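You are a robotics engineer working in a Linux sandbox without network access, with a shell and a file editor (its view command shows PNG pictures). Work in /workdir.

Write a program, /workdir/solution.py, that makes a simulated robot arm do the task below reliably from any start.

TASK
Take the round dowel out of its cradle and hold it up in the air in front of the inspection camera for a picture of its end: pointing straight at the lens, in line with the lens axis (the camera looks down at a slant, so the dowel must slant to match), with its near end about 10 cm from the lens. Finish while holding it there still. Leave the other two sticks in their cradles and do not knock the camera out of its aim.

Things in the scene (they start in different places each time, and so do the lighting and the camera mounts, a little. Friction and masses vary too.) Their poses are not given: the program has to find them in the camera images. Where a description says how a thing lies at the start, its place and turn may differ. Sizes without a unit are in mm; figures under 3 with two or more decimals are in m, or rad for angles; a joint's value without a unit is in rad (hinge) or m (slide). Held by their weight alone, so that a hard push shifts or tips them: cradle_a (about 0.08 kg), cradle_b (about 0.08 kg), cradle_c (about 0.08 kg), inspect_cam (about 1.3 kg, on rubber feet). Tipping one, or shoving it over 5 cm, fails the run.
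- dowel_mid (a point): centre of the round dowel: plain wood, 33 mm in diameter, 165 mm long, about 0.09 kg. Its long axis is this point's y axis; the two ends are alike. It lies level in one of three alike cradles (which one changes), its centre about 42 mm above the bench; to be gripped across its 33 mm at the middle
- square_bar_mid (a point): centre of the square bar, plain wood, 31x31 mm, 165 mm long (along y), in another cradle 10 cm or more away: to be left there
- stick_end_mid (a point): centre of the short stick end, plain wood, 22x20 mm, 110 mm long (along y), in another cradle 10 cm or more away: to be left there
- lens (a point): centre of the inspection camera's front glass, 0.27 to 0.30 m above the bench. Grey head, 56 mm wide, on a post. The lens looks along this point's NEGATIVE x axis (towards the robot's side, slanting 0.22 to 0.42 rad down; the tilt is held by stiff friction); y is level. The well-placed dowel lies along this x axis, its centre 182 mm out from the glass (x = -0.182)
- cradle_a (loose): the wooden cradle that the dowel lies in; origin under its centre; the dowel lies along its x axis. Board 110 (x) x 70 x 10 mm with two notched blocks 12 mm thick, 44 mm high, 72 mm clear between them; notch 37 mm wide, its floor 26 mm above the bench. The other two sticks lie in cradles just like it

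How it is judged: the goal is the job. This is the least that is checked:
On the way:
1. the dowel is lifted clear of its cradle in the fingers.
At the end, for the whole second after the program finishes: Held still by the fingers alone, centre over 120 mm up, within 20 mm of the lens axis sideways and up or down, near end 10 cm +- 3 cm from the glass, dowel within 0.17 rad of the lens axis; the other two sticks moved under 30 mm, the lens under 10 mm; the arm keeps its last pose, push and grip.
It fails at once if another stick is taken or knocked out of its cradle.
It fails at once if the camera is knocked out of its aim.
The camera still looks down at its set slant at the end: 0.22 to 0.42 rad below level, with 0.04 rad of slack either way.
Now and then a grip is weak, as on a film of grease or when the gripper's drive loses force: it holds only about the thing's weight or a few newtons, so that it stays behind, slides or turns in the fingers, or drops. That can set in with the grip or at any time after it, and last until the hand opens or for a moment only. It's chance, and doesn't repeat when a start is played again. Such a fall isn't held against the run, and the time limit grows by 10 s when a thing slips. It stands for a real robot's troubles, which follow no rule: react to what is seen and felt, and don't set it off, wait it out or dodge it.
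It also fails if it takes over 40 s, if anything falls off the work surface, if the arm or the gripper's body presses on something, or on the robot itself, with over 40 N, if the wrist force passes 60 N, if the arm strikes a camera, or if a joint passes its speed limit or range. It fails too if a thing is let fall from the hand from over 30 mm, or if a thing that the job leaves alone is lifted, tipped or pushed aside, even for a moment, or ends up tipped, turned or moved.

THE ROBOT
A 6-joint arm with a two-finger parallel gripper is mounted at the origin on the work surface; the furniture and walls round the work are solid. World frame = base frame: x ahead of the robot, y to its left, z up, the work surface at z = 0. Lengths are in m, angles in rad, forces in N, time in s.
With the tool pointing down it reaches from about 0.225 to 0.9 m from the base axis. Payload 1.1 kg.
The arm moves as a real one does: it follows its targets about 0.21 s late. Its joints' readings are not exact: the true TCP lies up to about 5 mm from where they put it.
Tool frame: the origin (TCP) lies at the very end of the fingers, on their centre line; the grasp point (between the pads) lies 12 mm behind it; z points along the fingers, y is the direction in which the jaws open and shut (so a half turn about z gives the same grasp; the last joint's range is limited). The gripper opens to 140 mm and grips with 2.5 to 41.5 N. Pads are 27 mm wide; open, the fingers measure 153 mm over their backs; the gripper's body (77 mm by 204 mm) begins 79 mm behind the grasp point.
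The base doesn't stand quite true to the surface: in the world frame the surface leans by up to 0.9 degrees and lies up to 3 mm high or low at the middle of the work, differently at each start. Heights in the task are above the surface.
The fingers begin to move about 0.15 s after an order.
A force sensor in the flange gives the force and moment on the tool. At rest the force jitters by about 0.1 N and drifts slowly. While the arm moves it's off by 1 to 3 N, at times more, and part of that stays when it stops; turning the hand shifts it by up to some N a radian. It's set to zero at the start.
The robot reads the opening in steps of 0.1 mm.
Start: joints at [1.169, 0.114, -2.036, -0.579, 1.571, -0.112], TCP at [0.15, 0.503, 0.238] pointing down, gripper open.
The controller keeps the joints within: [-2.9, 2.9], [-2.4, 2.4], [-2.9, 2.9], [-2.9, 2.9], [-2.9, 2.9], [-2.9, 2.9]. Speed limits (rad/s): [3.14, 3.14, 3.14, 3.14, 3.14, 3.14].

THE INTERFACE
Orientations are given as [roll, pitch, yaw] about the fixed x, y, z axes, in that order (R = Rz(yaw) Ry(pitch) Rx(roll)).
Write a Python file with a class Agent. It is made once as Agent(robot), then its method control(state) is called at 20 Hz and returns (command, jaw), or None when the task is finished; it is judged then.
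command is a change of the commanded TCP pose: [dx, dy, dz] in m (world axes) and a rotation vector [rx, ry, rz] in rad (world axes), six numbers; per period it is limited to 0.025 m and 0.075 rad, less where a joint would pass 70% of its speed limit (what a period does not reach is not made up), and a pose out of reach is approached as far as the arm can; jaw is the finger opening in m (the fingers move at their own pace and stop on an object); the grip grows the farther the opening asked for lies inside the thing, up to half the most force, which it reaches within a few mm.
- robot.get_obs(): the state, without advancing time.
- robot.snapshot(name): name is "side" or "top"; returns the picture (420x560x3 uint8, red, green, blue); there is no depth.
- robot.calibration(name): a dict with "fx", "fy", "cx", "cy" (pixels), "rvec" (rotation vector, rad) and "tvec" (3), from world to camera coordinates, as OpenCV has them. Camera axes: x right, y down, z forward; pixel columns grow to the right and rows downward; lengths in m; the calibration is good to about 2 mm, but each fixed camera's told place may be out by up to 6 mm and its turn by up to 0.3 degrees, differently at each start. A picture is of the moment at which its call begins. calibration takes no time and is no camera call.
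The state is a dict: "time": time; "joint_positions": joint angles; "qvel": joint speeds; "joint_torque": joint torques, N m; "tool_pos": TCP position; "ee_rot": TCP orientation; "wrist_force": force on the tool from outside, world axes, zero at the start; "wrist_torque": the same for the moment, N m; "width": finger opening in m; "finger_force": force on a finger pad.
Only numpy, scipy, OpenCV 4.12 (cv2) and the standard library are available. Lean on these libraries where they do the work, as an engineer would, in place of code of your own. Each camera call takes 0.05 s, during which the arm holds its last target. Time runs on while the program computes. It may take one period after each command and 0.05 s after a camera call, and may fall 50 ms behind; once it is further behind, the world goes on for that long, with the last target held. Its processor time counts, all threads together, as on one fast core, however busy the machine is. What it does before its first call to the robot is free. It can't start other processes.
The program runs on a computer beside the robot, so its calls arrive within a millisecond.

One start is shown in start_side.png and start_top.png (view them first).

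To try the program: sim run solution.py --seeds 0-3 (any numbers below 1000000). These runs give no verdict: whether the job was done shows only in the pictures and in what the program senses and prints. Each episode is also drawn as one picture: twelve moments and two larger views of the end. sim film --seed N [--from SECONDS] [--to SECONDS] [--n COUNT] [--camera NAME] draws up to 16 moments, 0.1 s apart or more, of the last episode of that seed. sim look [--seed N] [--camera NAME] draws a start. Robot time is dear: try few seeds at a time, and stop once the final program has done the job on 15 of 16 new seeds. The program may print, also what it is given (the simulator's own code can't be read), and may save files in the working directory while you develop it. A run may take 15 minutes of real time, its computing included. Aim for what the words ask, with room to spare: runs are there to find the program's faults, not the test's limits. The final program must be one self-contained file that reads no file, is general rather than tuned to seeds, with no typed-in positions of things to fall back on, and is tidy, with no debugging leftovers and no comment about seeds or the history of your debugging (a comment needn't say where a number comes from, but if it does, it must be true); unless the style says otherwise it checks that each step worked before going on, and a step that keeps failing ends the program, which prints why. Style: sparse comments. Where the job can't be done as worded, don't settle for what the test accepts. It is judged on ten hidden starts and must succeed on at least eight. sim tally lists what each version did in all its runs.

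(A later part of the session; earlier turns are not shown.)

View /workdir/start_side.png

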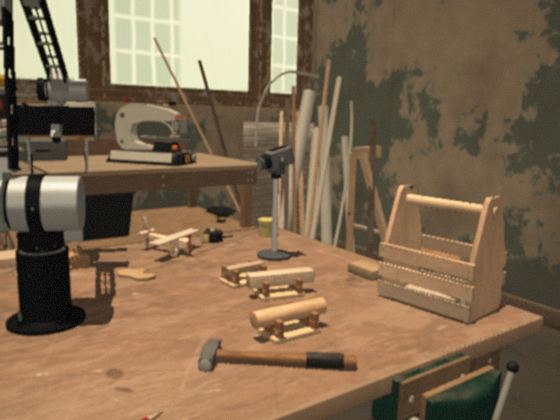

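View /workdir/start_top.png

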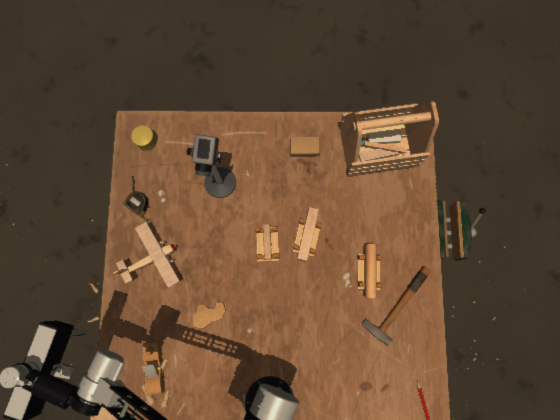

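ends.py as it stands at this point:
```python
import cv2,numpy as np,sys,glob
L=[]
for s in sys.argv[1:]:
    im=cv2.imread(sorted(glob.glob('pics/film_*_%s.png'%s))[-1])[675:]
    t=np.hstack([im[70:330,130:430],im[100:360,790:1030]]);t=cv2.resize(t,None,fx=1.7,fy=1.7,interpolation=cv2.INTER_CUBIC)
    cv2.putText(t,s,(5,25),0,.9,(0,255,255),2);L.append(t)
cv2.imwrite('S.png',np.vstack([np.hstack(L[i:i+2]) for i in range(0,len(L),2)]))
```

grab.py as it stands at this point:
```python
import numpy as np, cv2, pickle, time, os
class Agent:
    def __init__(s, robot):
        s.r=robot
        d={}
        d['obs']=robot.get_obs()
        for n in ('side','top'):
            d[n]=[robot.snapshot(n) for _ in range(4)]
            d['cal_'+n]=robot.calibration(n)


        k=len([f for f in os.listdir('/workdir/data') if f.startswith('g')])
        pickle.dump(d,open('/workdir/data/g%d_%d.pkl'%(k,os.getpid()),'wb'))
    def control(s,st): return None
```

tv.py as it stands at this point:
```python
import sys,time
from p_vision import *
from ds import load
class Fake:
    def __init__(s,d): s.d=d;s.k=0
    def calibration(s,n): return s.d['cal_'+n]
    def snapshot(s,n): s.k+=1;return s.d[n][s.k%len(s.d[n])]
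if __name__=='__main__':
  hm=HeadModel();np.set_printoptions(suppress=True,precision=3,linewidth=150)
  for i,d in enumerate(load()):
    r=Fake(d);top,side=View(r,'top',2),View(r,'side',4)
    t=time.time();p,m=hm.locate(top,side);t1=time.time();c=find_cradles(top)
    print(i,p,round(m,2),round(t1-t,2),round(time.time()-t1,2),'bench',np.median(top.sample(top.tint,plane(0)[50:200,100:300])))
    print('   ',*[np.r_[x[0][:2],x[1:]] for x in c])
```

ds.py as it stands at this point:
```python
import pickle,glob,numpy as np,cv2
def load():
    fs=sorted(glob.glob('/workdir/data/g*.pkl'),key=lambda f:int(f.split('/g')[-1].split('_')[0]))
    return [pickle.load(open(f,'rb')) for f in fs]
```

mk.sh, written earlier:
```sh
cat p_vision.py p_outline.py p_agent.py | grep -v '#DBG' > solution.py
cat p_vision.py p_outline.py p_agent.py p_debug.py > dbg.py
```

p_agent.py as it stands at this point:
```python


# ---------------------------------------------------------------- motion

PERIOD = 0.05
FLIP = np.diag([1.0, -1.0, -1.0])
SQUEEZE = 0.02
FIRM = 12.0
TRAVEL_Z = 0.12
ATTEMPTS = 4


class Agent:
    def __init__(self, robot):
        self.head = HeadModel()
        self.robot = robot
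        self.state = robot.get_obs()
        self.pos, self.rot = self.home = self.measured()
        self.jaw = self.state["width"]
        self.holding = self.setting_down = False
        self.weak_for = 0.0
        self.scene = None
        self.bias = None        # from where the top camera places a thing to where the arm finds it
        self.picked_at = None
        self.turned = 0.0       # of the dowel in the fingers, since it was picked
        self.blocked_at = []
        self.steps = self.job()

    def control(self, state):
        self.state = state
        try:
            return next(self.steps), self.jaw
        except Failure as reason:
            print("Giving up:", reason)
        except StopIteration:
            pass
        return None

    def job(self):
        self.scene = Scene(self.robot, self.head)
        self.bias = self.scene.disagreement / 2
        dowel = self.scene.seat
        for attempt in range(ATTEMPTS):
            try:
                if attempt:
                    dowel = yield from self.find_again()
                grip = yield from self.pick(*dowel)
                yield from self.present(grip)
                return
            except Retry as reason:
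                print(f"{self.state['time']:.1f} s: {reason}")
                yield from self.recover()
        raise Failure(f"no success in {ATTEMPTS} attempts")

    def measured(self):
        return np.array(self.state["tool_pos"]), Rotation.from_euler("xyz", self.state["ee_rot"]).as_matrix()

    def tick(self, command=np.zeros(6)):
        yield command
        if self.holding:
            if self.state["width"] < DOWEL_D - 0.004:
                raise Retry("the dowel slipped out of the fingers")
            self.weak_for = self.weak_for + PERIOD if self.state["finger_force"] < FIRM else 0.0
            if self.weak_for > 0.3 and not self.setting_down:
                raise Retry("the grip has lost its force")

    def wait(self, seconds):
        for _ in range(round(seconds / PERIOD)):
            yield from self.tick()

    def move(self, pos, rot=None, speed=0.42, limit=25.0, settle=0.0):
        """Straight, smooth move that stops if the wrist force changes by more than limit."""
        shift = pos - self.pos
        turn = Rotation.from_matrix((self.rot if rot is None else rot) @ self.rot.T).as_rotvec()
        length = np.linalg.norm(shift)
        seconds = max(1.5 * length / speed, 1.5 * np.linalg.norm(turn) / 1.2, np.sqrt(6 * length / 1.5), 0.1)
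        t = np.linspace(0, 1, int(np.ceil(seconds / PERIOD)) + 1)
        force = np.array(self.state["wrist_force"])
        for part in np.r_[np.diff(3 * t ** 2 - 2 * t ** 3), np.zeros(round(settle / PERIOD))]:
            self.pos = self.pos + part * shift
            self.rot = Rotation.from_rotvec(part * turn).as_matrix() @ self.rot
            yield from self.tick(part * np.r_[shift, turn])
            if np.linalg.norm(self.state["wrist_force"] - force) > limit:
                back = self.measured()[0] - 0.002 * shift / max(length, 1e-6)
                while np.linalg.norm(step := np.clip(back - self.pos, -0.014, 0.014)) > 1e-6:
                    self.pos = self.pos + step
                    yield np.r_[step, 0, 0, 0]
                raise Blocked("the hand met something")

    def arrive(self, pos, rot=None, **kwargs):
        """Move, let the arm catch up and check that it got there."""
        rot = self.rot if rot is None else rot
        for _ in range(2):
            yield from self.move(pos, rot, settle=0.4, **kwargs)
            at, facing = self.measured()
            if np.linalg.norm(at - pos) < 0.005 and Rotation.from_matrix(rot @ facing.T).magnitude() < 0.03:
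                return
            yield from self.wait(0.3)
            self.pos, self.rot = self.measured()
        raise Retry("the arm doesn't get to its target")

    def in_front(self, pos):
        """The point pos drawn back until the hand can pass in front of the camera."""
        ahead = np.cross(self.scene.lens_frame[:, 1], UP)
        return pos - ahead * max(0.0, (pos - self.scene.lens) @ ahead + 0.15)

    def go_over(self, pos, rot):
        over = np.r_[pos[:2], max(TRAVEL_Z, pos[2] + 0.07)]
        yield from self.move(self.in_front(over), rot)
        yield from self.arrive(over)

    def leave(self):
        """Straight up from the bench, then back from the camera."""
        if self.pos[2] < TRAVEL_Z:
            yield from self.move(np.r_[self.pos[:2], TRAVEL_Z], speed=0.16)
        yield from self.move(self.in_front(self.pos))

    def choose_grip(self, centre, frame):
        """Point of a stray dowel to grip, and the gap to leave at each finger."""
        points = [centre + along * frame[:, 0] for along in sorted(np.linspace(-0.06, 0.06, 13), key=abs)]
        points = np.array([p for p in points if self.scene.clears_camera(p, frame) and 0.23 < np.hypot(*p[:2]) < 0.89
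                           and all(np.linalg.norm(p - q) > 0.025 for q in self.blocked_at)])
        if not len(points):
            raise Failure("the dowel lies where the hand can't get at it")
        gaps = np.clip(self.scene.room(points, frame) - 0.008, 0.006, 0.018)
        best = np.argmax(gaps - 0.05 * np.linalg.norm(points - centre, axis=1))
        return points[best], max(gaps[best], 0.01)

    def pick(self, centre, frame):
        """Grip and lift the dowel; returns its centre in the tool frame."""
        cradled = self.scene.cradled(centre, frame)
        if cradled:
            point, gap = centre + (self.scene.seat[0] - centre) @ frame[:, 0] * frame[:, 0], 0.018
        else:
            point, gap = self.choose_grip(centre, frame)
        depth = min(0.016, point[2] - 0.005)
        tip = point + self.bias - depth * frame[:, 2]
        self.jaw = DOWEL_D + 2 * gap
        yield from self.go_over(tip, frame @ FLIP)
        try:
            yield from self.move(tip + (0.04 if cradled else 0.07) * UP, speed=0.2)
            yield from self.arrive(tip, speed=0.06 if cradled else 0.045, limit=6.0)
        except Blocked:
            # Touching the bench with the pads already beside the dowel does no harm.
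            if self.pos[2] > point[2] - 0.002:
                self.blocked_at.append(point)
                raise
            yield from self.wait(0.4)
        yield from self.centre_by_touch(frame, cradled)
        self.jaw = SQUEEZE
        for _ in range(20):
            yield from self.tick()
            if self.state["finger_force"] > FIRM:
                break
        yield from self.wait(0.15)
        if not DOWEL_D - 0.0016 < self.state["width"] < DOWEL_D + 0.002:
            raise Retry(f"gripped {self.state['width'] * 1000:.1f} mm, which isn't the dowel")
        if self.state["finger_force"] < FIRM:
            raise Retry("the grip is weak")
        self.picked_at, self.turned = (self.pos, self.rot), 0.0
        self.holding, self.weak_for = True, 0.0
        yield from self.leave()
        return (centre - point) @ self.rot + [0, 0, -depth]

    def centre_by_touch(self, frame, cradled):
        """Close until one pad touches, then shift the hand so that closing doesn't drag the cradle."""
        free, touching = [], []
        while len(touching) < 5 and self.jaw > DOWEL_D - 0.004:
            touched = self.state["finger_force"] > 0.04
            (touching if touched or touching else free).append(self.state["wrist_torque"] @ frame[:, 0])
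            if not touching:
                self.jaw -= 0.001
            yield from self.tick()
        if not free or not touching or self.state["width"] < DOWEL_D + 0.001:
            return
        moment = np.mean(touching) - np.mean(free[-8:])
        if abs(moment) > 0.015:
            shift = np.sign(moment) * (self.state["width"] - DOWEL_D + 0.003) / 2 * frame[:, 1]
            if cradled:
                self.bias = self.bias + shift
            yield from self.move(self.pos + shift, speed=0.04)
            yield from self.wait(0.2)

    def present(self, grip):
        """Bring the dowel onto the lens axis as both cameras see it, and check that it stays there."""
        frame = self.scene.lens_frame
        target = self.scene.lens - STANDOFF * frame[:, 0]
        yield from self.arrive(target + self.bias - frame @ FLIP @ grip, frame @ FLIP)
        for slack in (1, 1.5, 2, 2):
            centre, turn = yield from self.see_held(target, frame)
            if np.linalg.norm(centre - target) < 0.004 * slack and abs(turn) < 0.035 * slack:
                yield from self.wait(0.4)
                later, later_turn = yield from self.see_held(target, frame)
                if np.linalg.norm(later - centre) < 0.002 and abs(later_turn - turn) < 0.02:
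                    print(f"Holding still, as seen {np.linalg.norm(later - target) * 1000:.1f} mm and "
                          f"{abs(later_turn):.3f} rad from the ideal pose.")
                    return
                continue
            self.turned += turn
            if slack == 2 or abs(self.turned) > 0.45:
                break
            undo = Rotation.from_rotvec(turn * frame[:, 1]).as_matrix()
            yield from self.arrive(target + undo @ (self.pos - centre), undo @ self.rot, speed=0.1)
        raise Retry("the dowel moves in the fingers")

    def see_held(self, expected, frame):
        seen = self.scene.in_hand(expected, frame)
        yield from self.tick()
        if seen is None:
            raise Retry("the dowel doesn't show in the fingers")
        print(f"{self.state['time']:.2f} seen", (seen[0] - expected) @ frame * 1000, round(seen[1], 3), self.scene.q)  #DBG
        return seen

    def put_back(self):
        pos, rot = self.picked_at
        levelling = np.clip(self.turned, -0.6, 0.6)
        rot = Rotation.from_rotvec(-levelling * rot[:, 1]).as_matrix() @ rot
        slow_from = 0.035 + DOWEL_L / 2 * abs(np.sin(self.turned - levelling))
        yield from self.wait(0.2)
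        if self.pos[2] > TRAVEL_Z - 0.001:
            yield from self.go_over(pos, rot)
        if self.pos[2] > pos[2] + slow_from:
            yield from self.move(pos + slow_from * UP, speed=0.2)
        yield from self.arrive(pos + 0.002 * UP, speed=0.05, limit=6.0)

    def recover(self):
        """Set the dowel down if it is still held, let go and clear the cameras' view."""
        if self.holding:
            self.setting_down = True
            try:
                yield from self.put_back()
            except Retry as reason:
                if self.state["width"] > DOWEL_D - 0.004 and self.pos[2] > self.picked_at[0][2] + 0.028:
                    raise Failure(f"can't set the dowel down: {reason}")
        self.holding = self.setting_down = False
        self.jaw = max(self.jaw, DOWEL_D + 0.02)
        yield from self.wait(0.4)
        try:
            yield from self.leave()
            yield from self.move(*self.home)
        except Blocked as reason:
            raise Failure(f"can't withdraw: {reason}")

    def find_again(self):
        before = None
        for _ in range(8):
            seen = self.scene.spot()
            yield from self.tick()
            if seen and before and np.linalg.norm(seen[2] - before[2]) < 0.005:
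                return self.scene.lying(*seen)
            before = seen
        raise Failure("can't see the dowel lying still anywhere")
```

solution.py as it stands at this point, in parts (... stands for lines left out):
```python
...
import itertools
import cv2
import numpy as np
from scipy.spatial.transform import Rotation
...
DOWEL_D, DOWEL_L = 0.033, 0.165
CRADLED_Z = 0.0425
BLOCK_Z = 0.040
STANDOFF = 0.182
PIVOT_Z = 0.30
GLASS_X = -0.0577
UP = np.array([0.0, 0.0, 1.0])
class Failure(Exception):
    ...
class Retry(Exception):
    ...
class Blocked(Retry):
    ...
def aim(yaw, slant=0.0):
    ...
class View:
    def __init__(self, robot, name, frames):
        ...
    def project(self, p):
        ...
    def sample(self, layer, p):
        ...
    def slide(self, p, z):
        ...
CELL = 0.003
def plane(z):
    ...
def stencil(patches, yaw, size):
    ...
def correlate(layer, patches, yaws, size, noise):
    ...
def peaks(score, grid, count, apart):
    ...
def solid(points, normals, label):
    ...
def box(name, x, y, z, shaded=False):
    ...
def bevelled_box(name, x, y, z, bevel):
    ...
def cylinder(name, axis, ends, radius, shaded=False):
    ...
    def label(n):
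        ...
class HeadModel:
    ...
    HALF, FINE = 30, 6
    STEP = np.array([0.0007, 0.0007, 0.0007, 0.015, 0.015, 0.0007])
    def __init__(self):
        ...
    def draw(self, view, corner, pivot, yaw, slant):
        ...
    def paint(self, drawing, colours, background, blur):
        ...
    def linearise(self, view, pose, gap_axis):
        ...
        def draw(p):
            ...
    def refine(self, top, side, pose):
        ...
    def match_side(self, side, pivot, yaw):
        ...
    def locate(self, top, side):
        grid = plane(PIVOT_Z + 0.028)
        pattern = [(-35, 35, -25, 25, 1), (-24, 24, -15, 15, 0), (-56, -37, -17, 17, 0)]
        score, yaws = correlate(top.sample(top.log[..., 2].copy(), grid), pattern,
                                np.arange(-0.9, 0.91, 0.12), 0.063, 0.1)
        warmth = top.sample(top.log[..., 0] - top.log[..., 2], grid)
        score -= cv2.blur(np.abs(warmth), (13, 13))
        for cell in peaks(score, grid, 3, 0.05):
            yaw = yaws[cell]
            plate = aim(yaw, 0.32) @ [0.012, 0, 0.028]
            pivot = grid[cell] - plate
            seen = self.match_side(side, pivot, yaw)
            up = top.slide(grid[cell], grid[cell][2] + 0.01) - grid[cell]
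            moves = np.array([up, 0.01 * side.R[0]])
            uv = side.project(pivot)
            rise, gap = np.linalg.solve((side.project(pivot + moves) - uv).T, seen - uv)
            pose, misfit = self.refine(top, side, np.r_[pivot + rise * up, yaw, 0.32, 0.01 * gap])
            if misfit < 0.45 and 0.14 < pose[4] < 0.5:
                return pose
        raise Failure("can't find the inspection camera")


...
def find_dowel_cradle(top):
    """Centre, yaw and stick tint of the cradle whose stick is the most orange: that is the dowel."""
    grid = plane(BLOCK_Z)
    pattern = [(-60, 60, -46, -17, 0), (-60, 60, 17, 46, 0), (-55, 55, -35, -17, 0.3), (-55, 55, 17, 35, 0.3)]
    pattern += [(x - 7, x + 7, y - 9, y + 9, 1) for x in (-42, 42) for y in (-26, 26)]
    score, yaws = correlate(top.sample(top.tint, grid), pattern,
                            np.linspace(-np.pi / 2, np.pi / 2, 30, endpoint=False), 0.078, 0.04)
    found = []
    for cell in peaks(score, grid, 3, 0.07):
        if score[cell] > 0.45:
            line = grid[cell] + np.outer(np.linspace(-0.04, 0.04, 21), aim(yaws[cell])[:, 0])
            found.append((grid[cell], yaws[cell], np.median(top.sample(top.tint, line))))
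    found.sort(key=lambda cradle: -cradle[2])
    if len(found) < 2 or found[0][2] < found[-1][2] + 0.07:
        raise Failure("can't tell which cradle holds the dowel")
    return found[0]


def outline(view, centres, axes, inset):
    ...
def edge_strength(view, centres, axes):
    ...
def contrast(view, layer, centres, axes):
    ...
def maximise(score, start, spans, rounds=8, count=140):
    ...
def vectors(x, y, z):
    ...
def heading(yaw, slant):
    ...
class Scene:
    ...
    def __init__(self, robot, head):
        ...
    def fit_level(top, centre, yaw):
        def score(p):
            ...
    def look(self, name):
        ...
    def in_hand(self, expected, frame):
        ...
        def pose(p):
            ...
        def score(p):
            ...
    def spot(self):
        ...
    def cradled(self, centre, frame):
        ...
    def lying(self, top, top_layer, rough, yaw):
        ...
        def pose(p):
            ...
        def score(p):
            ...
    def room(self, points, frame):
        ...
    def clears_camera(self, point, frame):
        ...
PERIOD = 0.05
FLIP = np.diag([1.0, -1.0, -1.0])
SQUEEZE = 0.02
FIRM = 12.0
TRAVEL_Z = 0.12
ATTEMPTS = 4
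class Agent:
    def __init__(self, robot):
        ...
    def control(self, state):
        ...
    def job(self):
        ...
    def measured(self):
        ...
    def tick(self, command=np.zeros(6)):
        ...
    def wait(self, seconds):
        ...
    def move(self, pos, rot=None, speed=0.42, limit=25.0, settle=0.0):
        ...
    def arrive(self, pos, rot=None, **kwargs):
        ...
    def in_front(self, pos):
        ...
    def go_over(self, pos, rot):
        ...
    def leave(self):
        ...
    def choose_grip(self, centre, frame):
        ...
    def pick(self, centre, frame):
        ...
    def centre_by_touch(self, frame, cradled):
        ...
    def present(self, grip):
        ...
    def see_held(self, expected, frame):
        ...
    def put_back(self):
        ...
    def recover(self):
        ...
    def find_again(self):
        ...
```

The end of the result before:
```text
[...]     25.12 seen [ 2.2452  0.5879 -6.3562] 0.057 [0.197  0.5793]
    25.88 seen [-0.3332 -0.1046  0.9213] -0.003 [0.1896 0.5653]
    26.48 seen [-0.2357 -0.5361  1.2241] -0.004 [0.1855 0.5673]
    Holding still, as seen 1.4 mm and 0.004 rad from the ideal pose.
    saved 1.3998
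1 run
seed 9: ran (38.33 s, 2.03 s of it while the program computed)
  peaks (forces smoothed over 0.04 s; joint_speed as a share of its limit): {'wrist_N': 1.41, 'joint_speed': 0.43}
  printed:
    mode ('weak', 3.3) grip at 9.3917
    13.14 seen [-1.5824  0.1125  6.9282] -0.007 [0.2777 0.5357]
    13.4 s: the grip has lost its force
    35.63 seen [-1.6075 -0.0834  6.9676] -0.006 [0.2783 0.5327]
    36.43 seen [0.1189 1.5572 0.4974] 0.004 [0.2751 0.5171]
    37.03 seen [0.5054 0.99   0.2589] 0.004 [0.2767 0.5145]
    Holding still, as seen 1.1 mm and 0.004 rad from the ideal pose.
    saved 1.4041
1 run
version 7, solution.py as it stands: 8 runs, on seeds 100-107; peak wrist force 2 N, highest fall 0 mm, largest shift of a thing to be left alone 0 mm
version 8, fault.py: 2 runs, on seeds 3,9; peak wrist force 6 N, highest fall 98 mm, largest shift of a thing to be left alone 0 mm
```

```bash
cd /workdir; python3 - <<'E'
s=open('p_agent.py').read()
a=s.index('        dowel = self.scene.seat\n');b=s.index('        raise Failure(f"no success')
s=s[:a]+'''        between_fingers = False
        for attempt in range(ATTEMPTS):
            try:
                if between_fingers:
                    yield from self.arrive(*self.picked_at, speed=0.05, limit=6.0)
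                else:
                    centre, frame = (yield from self.find_again()) if attempt else self.scene.seat
                    offset = yield from self.reach(centre, frame)
                    yield from self.centre_by_touch(frame, self.scene.cradled(centre, frame))
                yield from self.lift()
                yield from self.present(offset)
                return
            except Retry as reason:
                print(f"{self.state['time']:.1f} s: {reason}")
                between_fingers = yield from self.recover()
'''+s[b:]
s=s.replace('''    def pick(self, centre, frame):
        """Grip and lift the dowel; returns its centre in the tool frame."""''','''    def reach(self, centre, frame):
        """Lower the open fingers round the dowel; returns its centre in the tool frame."""''')
s=s.replace('''        yield from self.centre_by_touch(frame, cradled)
        self.jaw = SQUEEZE
        for _ in range(20):''','''        return (centre - point) @ self.rot + [0, 0, -depth]

    def lift(self):
        self.jaw = SQUEEZE
        for _ in range(14):''')
s=s.replace('''        if self.state["finger_force"] < FIRM:
            raise Retry("the grip is weak")
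        self.picked_at, self.turned = (self.pos, self.rot), 0.0
        self.holding, self.weak_for = True, 0.0
        yield from self.leave()
        return (centre - point) @ self.rot + [0, 0, -depth]
''','''        self.picked_at, self.turned = (self.pos, self.rot), 0.0
        self.holding, self.weak_for = True, 0.0
        if self.state["finger_force"] < FIRM:
            raise Retry("the grip is weak")
        yield from self.leave()
''')
s=s.replace("def present(self, grip):","def present(self, offset):").replace("FLIP @ grip,","FLIP @ offset,")
s=s.replace('"""Set the dowel down if it is still held, let go and clear the cameras\' view."""','"""Set the dowel down and let go (True), or, if it is lost, clear the cameras\' view (False)."""')
s=s.replace('''        self.holding = self.setting_down = False
        self.jaw = max(self.jaw, DOWEL_D + 0.02)
        yield from self.wait(0.4)
''','''        set_down = self.holding and self.state["width"] > DOWEL_D - 0.004
        self.holding = self.setting_down = False
        self.jaw = max(self.jaw, DOWEL_D + 0.02)
        yield from self.wait(0.4)
        if set_down:
            return True
''')
s=s.replace('''            raise Failure(f"can't withdraw: {reason}")
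''','''            raise Failure(f"can't withdraw: {reason}")
        return False
''')
open('p_agent.py','w').write(s)
E
sh mk.sh; (cat dbg.py; echo "MODES={'1.4041':('weak',3.3),'1.4195':('open',0.0),'*':('open',1.7)}"; cat p_fault.py) > fault.py; sim run fault.py --seeds 9-10 | grep -v drawn; sim tally | tail -2
```

```text
seed 9: ran (25.98 s, 1.03 s of it while the program computed)
  peaks (forces smoothed over 0.04 s; joint_speed as a share of its limit): {'wrist_N': 1.41, 'joint_speed': 0.43}
  printed:
    mode ('weak', 3.3) grip at 9.3833
    13.13 seen [-1.6406  0.0335  6.9309] -0.007 [0.2767 0.535 ]
    13.4 s: the grip has lost its force
    23.28 seen [-1.5876 -0.071   6.9403] -0.008 [0.2765 0.5352]
    24.08 seen [0.1392 1.5419 0.5411] 0.002 [0.2735 0.5195]
    24.68 seen [0.4468 0.4981 0.3336] 0.004 [0.2772 0.5173]
    Holding still, as seen 0.7 mm and 0.004 rad from the ideal pose.
    saved 1.4041
seed 10: ran (28.12 s, 2.12 s of it while the program computed)
  peaks (forces smoothed over 0.04 s; joint_speed as a share of its limit): {'wrist_N': 1.36, 'joint_speed': 0.38}
  printed:
    mode ('open', 0.0) grip at 9.3417
    9.8 s: the grip has lost its force
    26.22 seen [-3.3389  1.1343  1.6719] -0.001 [0.2591 0.4344]
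    26.82 seen [-3.0973  1.9038  1.9033] -0.001 [0.2645 0.4373]
    Holding still, as seen 4.1 mm and 0.001 rad from the ideal pose.
    saved 1.4195
2 run
version 9, fault.py: 2 runs, on seeds 9-10; peak wrist force 1 N, highest fall 0 mm, largest shift of a thing to be left alone 0 mm
The program as it stands hasn't run.
```

```bash
cd /workdir; grep -n 'DBG\|self\.q\b\|print(' solution.py; awk 'length>120' solution.py; sim run solution.py --seeds 200-207 | grep -v 'printed\|drawn'; python3 ends.py 200 201 202 203 204 205 206 207
```

View /workdir/S.png

```text
502:            print("Giving up:", reason)
523:                print(f"{self.state['time']:.1f} s: {reason}")
668:                    print(f"Holding still, as seen {np.linalg.norm(later - target) * 1000:.1f} mm and "
seed 200: ran (14.42 s, 1.22 s of it while the program computed)
  peaks (forces smoothed over 0.04 s; joint_speed as a share of its limit): {'wrist_N': 1.78, 'joint_speed': 0.33}
    Holding still, as seen 1.2 mm and 0.003 rad from the ideal pose.
seed 201: ran (15.65 s, 1.1 s of it while the program computed)
  peaks (forces smoothed over 0.04 s; joint_speed as a share of its limit): {'wrist_N': 1.25, 'joint_speed': 0.38}
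    Holding still, as seen 1.2 mm and 0.002 rad from the ideal pose.
seed 202: ran (13.71 s, 1.11 s of it while the program computed)
  peaks (forces smoothed over 0.04 s; joint_speed as a share of its limit): {'wrist_N': 1.29, 'joint_speed': 0.44}
    Holding still, as seen 3.0 mm and 0.028 rad from the ideal pose.
seed 203: ran (14.77 s, 1.07 s of it while the program computed)
  peaks (forces smoothed over 0.04 s; joint_speed as a share of its limit): {'wrist_N': 1.76, 'joint_speed': 0.32}
    Holding still, as seen 1.1 mm and 0.001 rad from the ideal pose.
seed 204: ran (13.37 s, 1.07 s of it while the program computed)
  peaks (forces smoothed over 0.04 s; joint_speed as a share of its limit): {'wrist_N': 1.36, 'joint_speed': 0.31}
    Holding still, as seen 1.2 mm and 0.012 rad from the ideal pose.
seed 205: ran (15.15 s, 1.15 s of it while the program computed)
  peaks (forces smoothed over 0.04 s; joint_speed as a share of its limit): {'wrist_N': 1.2, 'joint_speed': 0.42}
    Holding still, as seen 3.9 mm and 0.005 rad from the ideal pose.
seed 206: ran (14.36 s, 1.06 s of it while the program computed)
  peaks (forces smoothed over 0.04 s; joint_speed as a share of its limit): {'wrist_N': 1.72, 'joint_speed': 0.32}
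    Holding still, as seen 1.9 mm and 0.023 rad from the ideal pose.
seed 207: ran (16.13 s, 1.13 s of it while the program computed)
  peaks (forces smoothed over 0.04 s; joint_speed as a share of its limit): {'wrist_N': 1.36, 'joint_speed': 0.4}
    Holding still, as seen 1.0 mm and 0.002 rad from the ideal pose.
8 run
```

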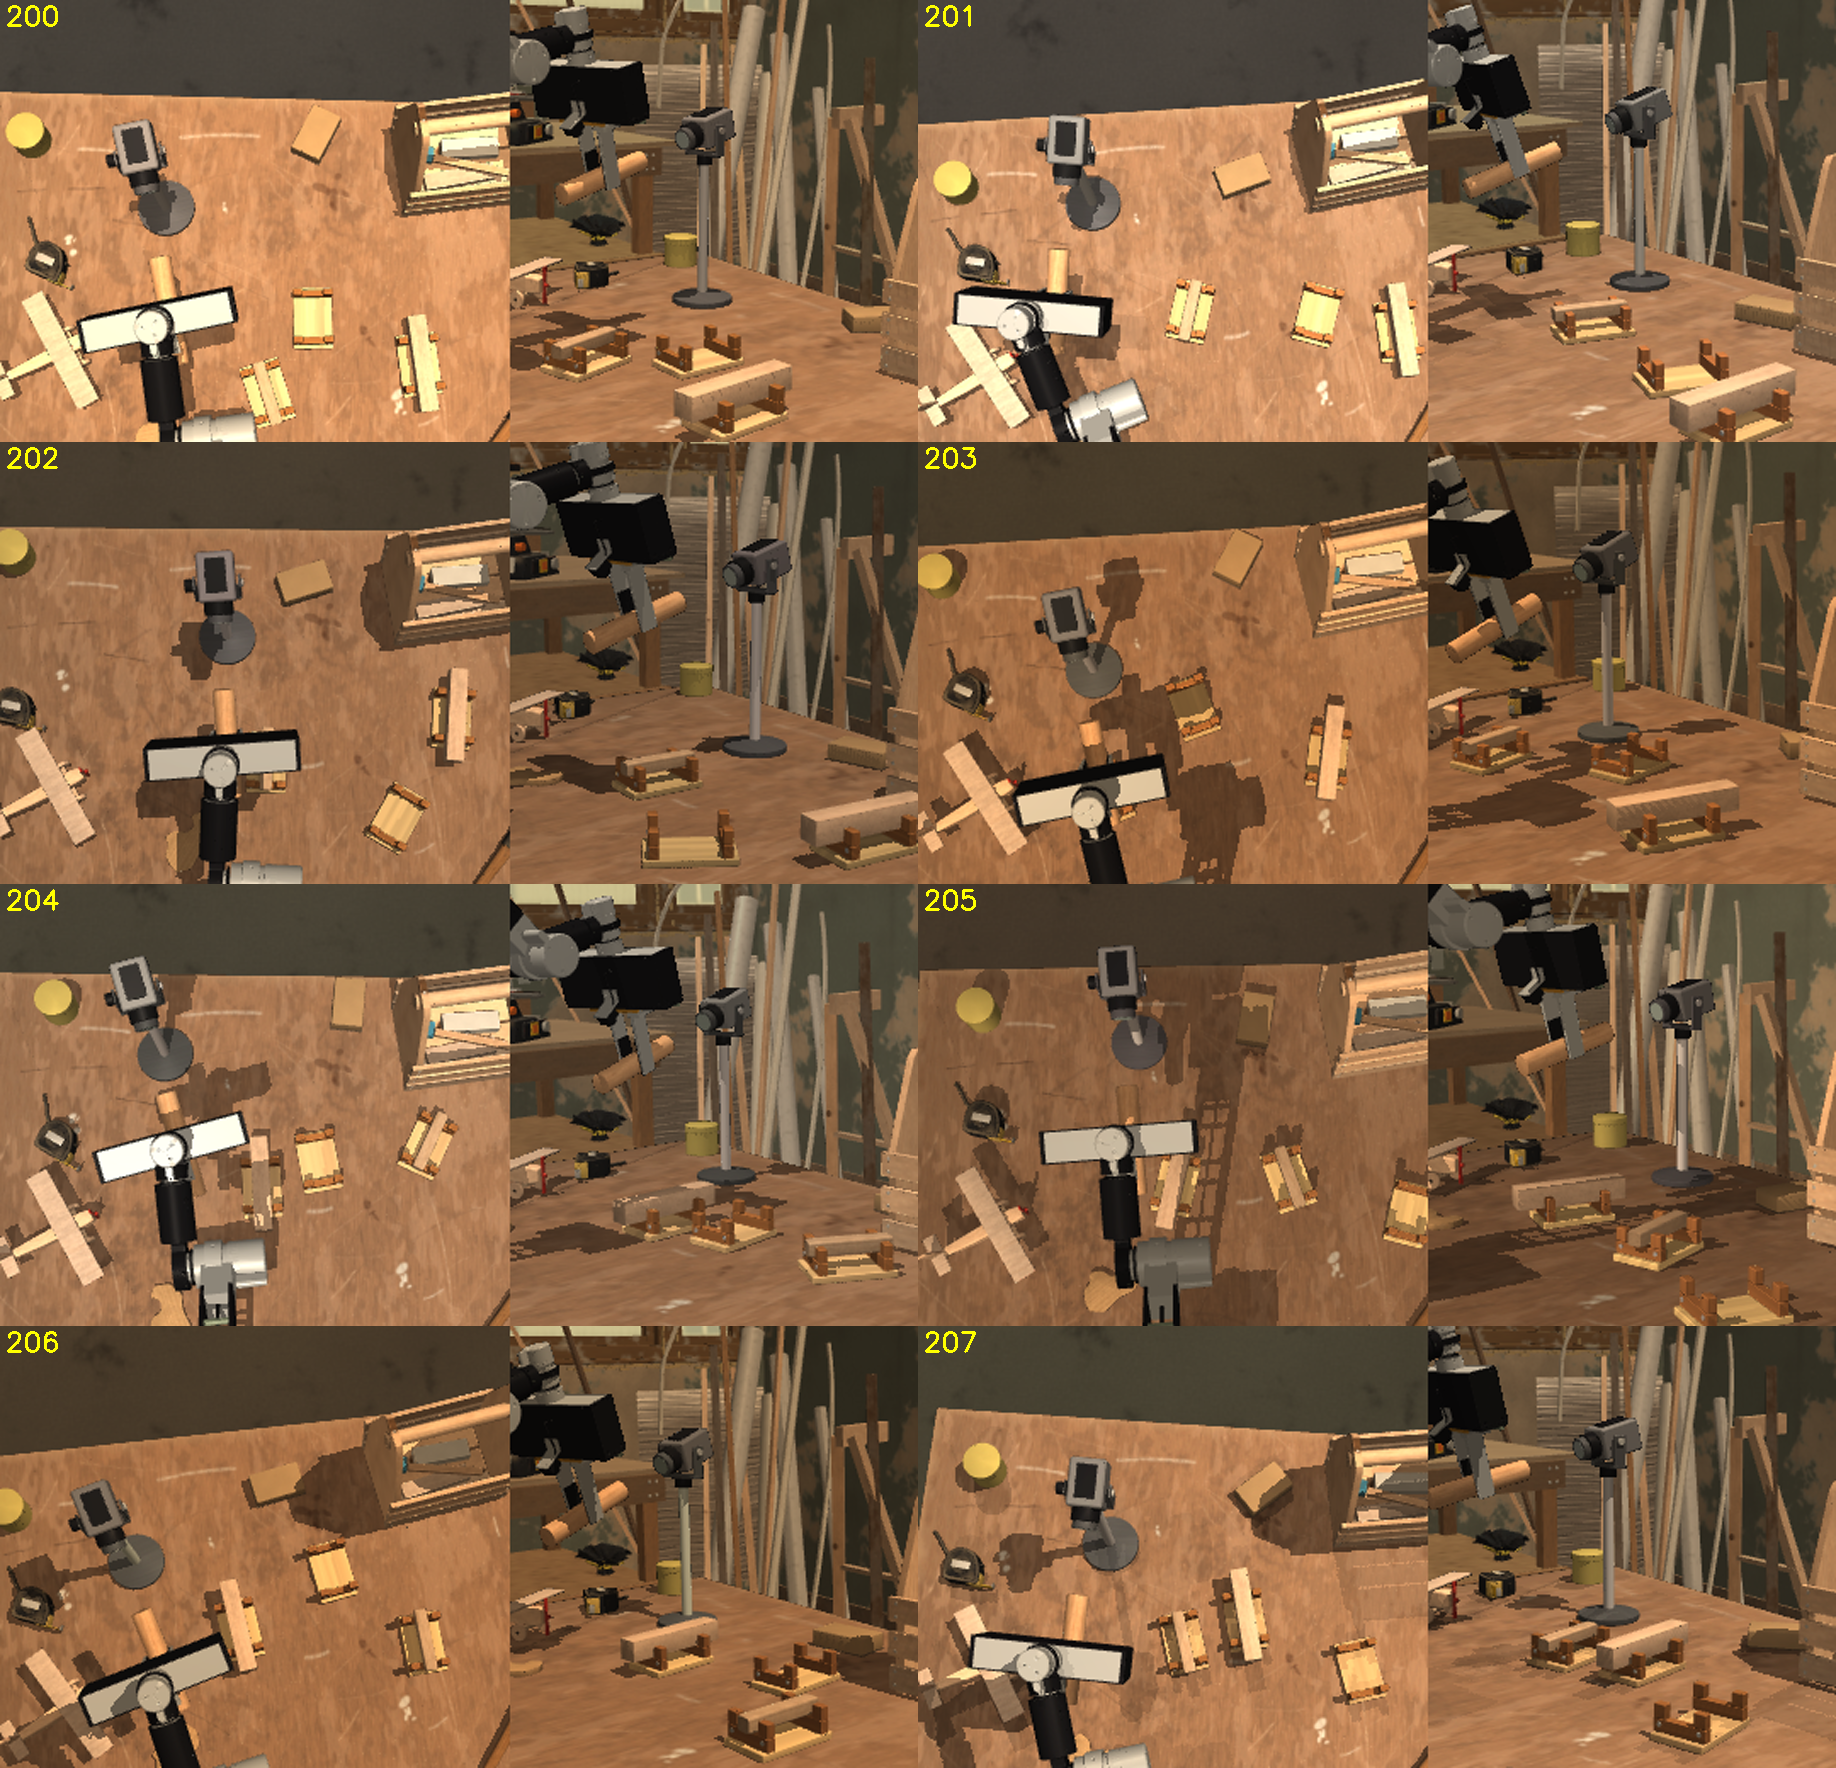

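```bash
cd /workdir; sim run solution.py --seeds 208-215 | grep -v 'printed\|drawn'; python3 ends.py 208 209 210 211 212 213 214 215; sim tally
```

View /workdir/S.png

```text
seed 208: ran (13.57 s, 1.18 s of it while the program computed)
  peaks (forces smoothed over 0.04 s; joint_speed as a share of its limit): {'wrist_N': 1.3, 'joint_speed': 0.34}
    Holding still, as seen 1.0 mm and 0.004 rad from the ideal pose.
seed 209: ran (15.46 s, 1.11 s of it while the program computed)
  peaks (forces smoothed over 0.04 s; joint_speed as a share of its limit): {'wrist_N': 1.51, 'joint_speed': 0.4}
    Holding still, as seen 2.0 mm and 0.006 rad from the ideal pose.
seed 210: stopped at 3.28 s: the arm or the gripper's body pressed on something with over 40 N (3.28 s, 1.36 s of it while the program computed)
  peaks (forces smoothed over 0.04 s; joint_speed as a share of its limit): {'wrist_N': 42.57, 'joint_speed': 0.67}
seed 211: ran (12.73 s, 1.18 s of it while the program computed)
  peaks (forces smoothed over 0.04 s; joint_speed as a share of its limit): {'wrist_N': 1.37, 'joint_speed': 0.29}
    Holding still, as seen 3.7 mm and 0.006 rad from the ideal pose.
seed 212: stopped at 3.33 s: the arm or the gripper's body pressed on something with over 40 N (3.33 s, 1.39 s of it while the program computed)
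  peaks (forces smoothed over 0.04 s; joint_speed as a share of its limit): {'wrist_N': 48.39, 'joint_speed': 0.67}
seed 213: ran (15.71 s, 1.01 s of it while the program computed)
  peaks (forces smoothed over 0.04 s; joint_speed as a share of its limit): {'wrist_N': 1.66, 'joint_speed': 0.47}
    Holding still, as seen 1.4 mm and 0.002 rad from the ideal pose.
seed 214: ran (30.7 s, 2.15 s of it while the program computed)
  peaks (forces smoothed over 0.04 s; joint_speed as a share of its limit): {'wrist_N': 2.34, 'joint_speed': 0.38}
    10.2 s: the dowel slipped out of the fingers
    Holding still, as seen 0.0 mm and 0.002 rad from the ideal pose.
seed 215: ran (15.09 s, 1.19 s of it while the program computed)
  peaks (forces smoothed over 0.04 s; joint_speed as a share of its limit): {'wrist_N': 1.75, 'joint_speed': 0.3}
    Holding still, as seen 1.6 mm and 0.004 rad from the ideal pose.
8 run
version 1, grab.py: 2 runs, on seeds 0-1; peak wrist force 0 N, highest fall 0 mm, largest shift of a thing to be left alone 0 mm
version 2, grab.py: 10 runs, on seeds 2-11; peak wrist force 0 N, highest fall 0 mm, largest shift of a thing to be left alone 0 mm
version 3, dbg.py: 4 runs, on seeds 0-3; peak wrist force 2 N, highest fall 0 mm, largest shift of a thing to be left alone 8 mm
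version 4, dbg.py: 8 runs, on seeds 4-11; peak wrist force 2 N, highest fall 0 mm, largest shift of a thing to be left alone 0 mm
version 5, fault.py: 4 runs, on seeds 0-3; peak wrist force 36 N, highest fall 157 mm, largest shift of a thing to be left alone 0 mm
version 6, fault.py: 6 runs, on seeds 3-8; peak wrist force 11 N, highest fall 143 mm, largest shift of a thing to be left alone 13 mm
version 7, solution.py: 8 runs, on seeds 100-107; peak wrist force 2 N, highest fall 0 mm, largest shift of a thing to be left alone 0 mm
version 8, fault.py: 2 runs, on seeds 3,9; peak wrist force 6 N, highest fall 98 mm, largest shift of a thing to be left alone 0 mm
version 9, fault.py: 2 runs, on seeds 9-10; peak wrist force 1 N, highest fall 0 mm, largest shift of a thing to be left alone 0 mm
version 10, solution.py as it stands: 16 runs, on seeds 200-215; peak wrist force 48 N, highest fall 0 mm, largest shift of a thing to be left alone 1 mm
```

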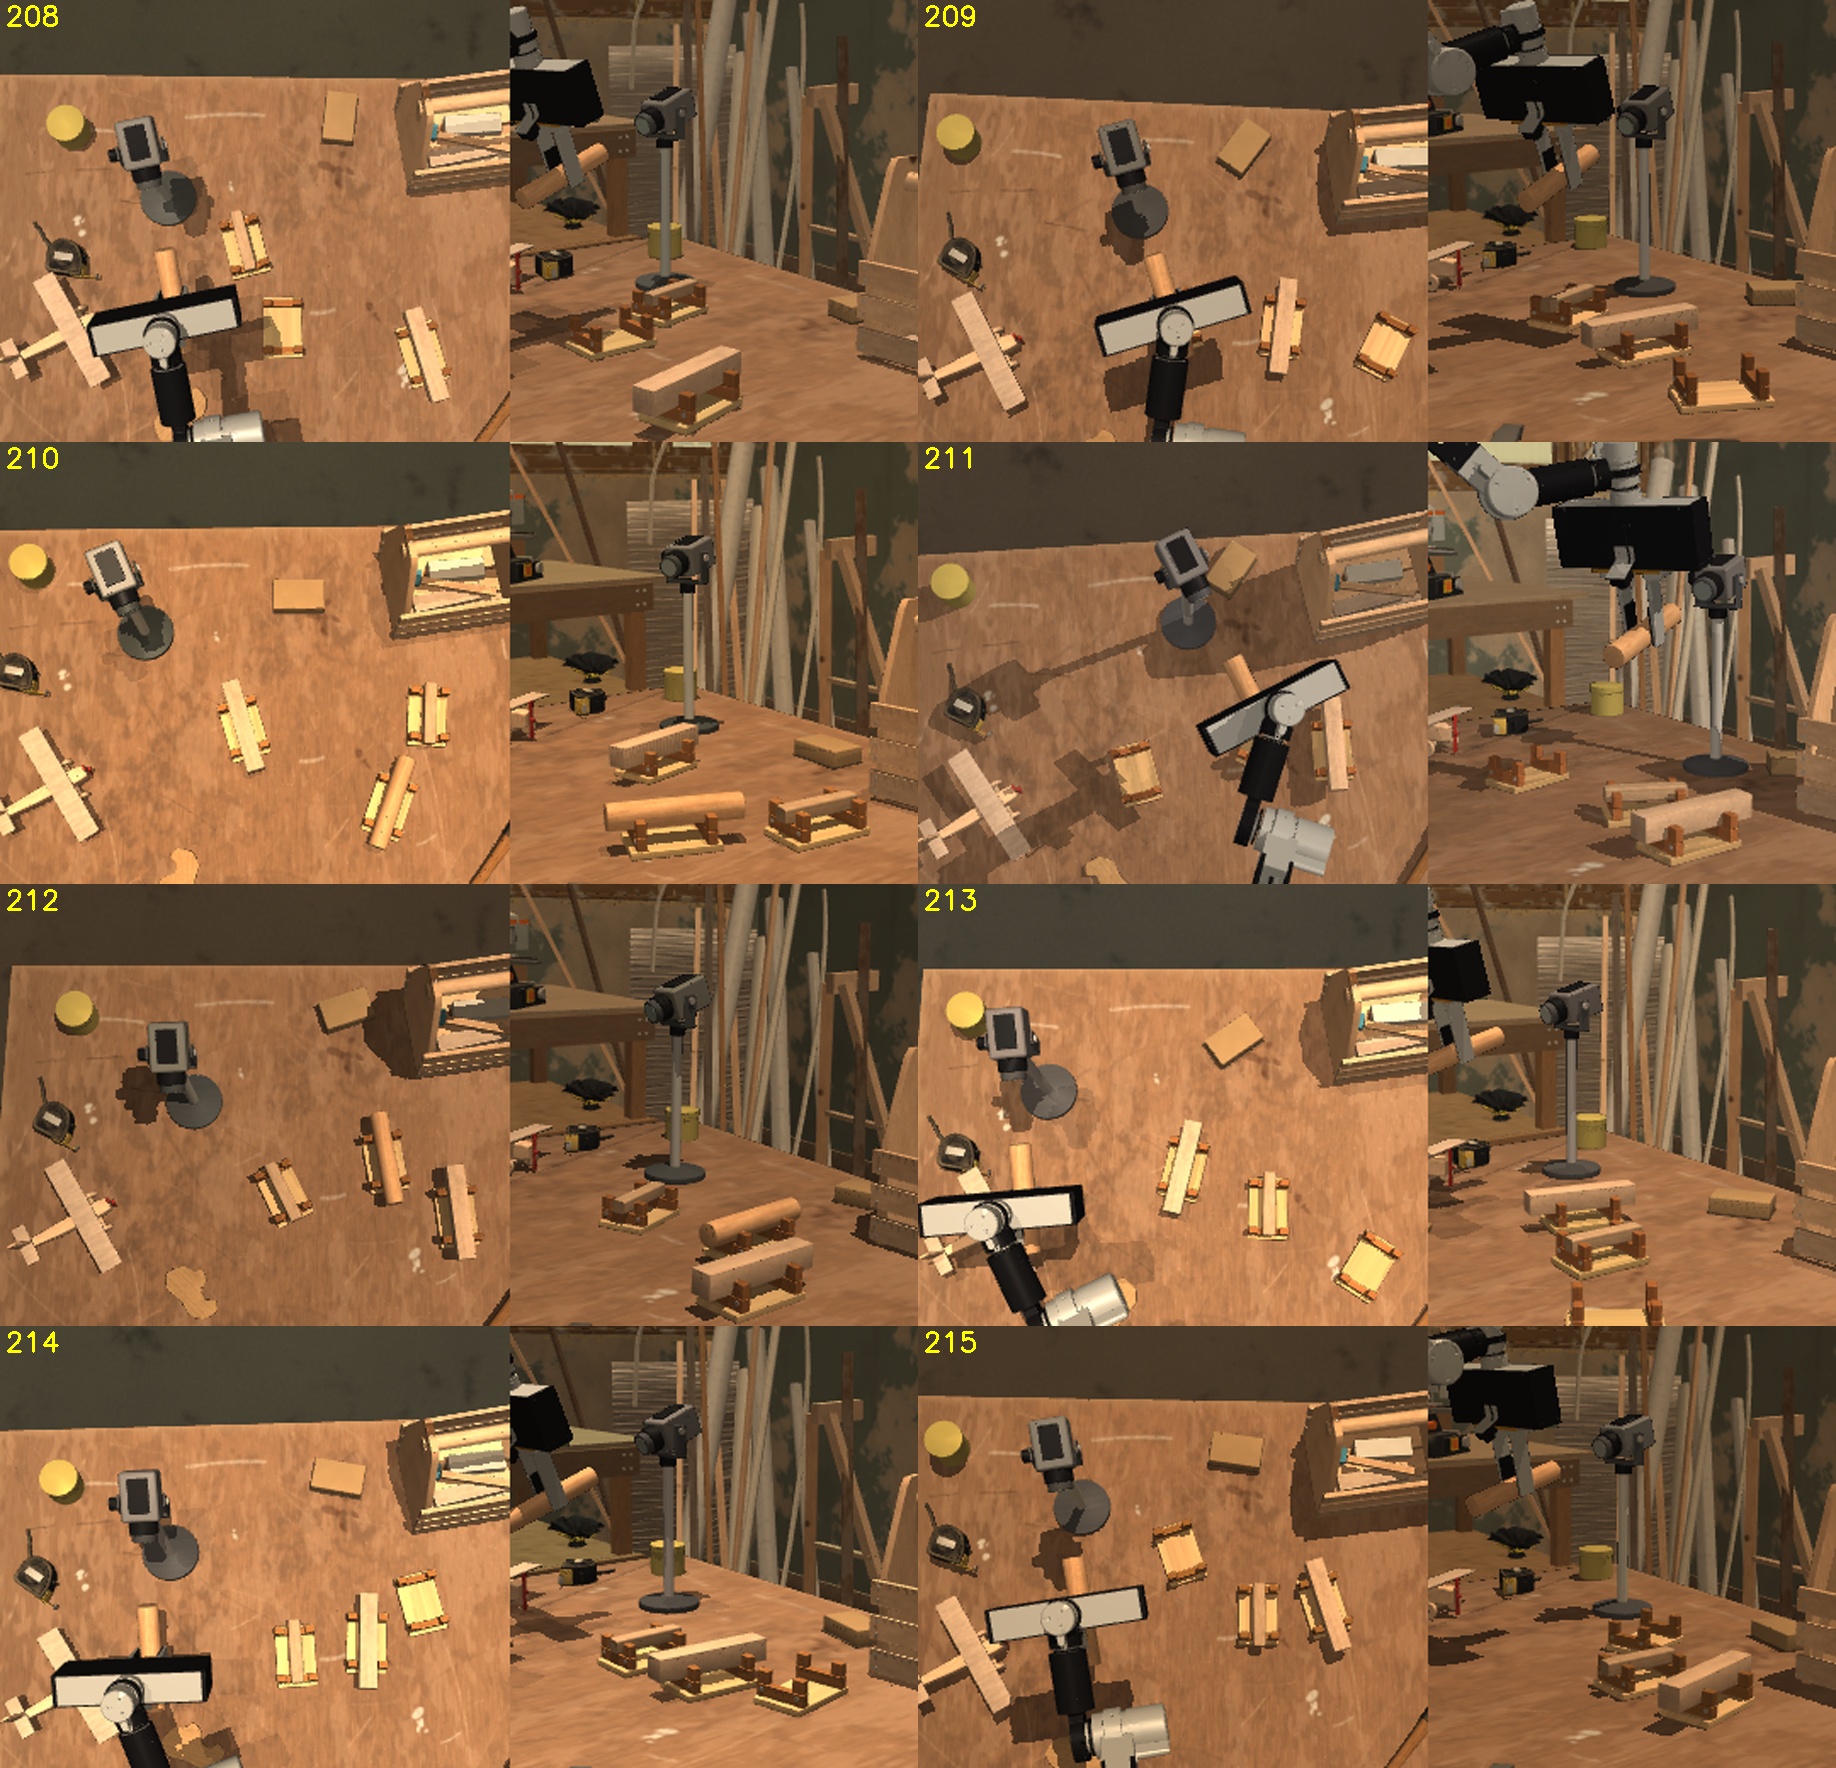

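```bash
cd /workdir; ls pics | grep _21
```

```bash
cd /workdir; cp pics/film_*_212.png S.png; sim run grab.py --seeds 210 | grep seed;  sim run grab.py --seeds 212 | grep seed; cat > t6.py <<'E'
from solution import *
import solution
from tv import Fake
from ds import load
import inspect
src=inspect.getsource(solution.find_dowel_cradle).replace("peaks(score, grid, 3,","peaks(score, grid, 6,").replace("        if score[cell] > 0.45:","        print('    ',grid[cell][:2].round(3),round(yaws[cell],2),round(score[cell],2),np.median(top.sample(top.tint, grid[cell] + np.outer(np.linspace(-0.04, 0.04, 21), aim(yaws[cell])[:, 0]))).round(2))\n        if 0:").split('    found.sort')[0]
exec(src);hm=HeadModel()
for i,d in enumerate(load()):
    if i>=12 or i%4==0:
        r=Fake(d);t=View(r,'top',2);print(i,hm.locate(t,View(r,'side',4)).round(3));find_dowel_cradle(t)
E
python3 t6.py
```

View /workdir/S.png

```text
film_62_210.png
film_62_211.png
film_62_212.png
film_62_213.png
film_62_214.png
film_62_215.png
```

```text
seed 210: ran (1.7 s)
seed 212: ran (1.7 s)
0 [ 0.68   0.178  0.3    0.246  0.347 -0.005]
     [ 0.481 -0.164] -0.31 0.8 0.42
     [0.511 0.025] -0.42 0.77 0.31
     [ 0.637 -0.08 ] 0.21 0.74 0.28
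     [ 0.574 -0.155] 0.42 0.5 0.35
     [0.883 0.076] -1.57 0.48 0.37
     [ 0.577 -0.014] -0.63 0.47 0.36
4 [0.751 0.114 0.299 0.053 0.248 0.004]
     [ 0.496 -0.065] -0.63 0.73 0.44
     [ 0.469 -0.182] -0.31 0.7 0.28
     [ 0.52  -0.311] 0.21 0.7 0.33
     [ 0.565 -0.113] -0.63 0.49 0.44
     [ 0.391 -0.155] -0.31 0.47 0.36
     [ 0.436 -0.32 ] 0.1 0.47 0.38
8 [0.726 0.121 0.296 0.213 0.302 0.003]
     [0.454 0.025] 0.31 0.8 0.47
     [ 0.496 -0.125] -0.1 0.78 0.37
     [ 0.439 -0.299] -0.21 0.71 0.33
     [ 0.577 -0.137] -0.1 0.5 0.41
     [0.877 0.07 ] -1.57 0.49 0.43
     [ 0.412 -0.11 ] -0.21 0.48 0.39
12 [ 0.714  0.202  0.306  0.393  0.217 -0.006]
     [ 0.553 -0.311] -0.1 0.8 0.38
     [0.532 0.019] 0.31 0.78 0.35
     [ 0.391 -0.236] -0.31 0.78 0.49
     [ 0.472 -0.26 ] -0.21 0.54 0.49
     [0.874 0.064] -1.57 0.49 0.44
     [0.613 0.043] 0.31 0.48 0.35
13 [ 0.22   0.5    0.27  -0.196  0.26  -0.025]
     [ 0.484 -0.002] 0.42 0.74 0.35
     [ 0.544 -0.185] 0.21 0.67 0.45
     [ 0.445 -0.314] 0.1 0.61 0.32
     [ 0.265 -0.323] 0.94 0.44 0.38
     [0.883 0.097] -1.57 0.44 0.4
     [ 0.409 -0.035] 0.42 0.43 0.39
```

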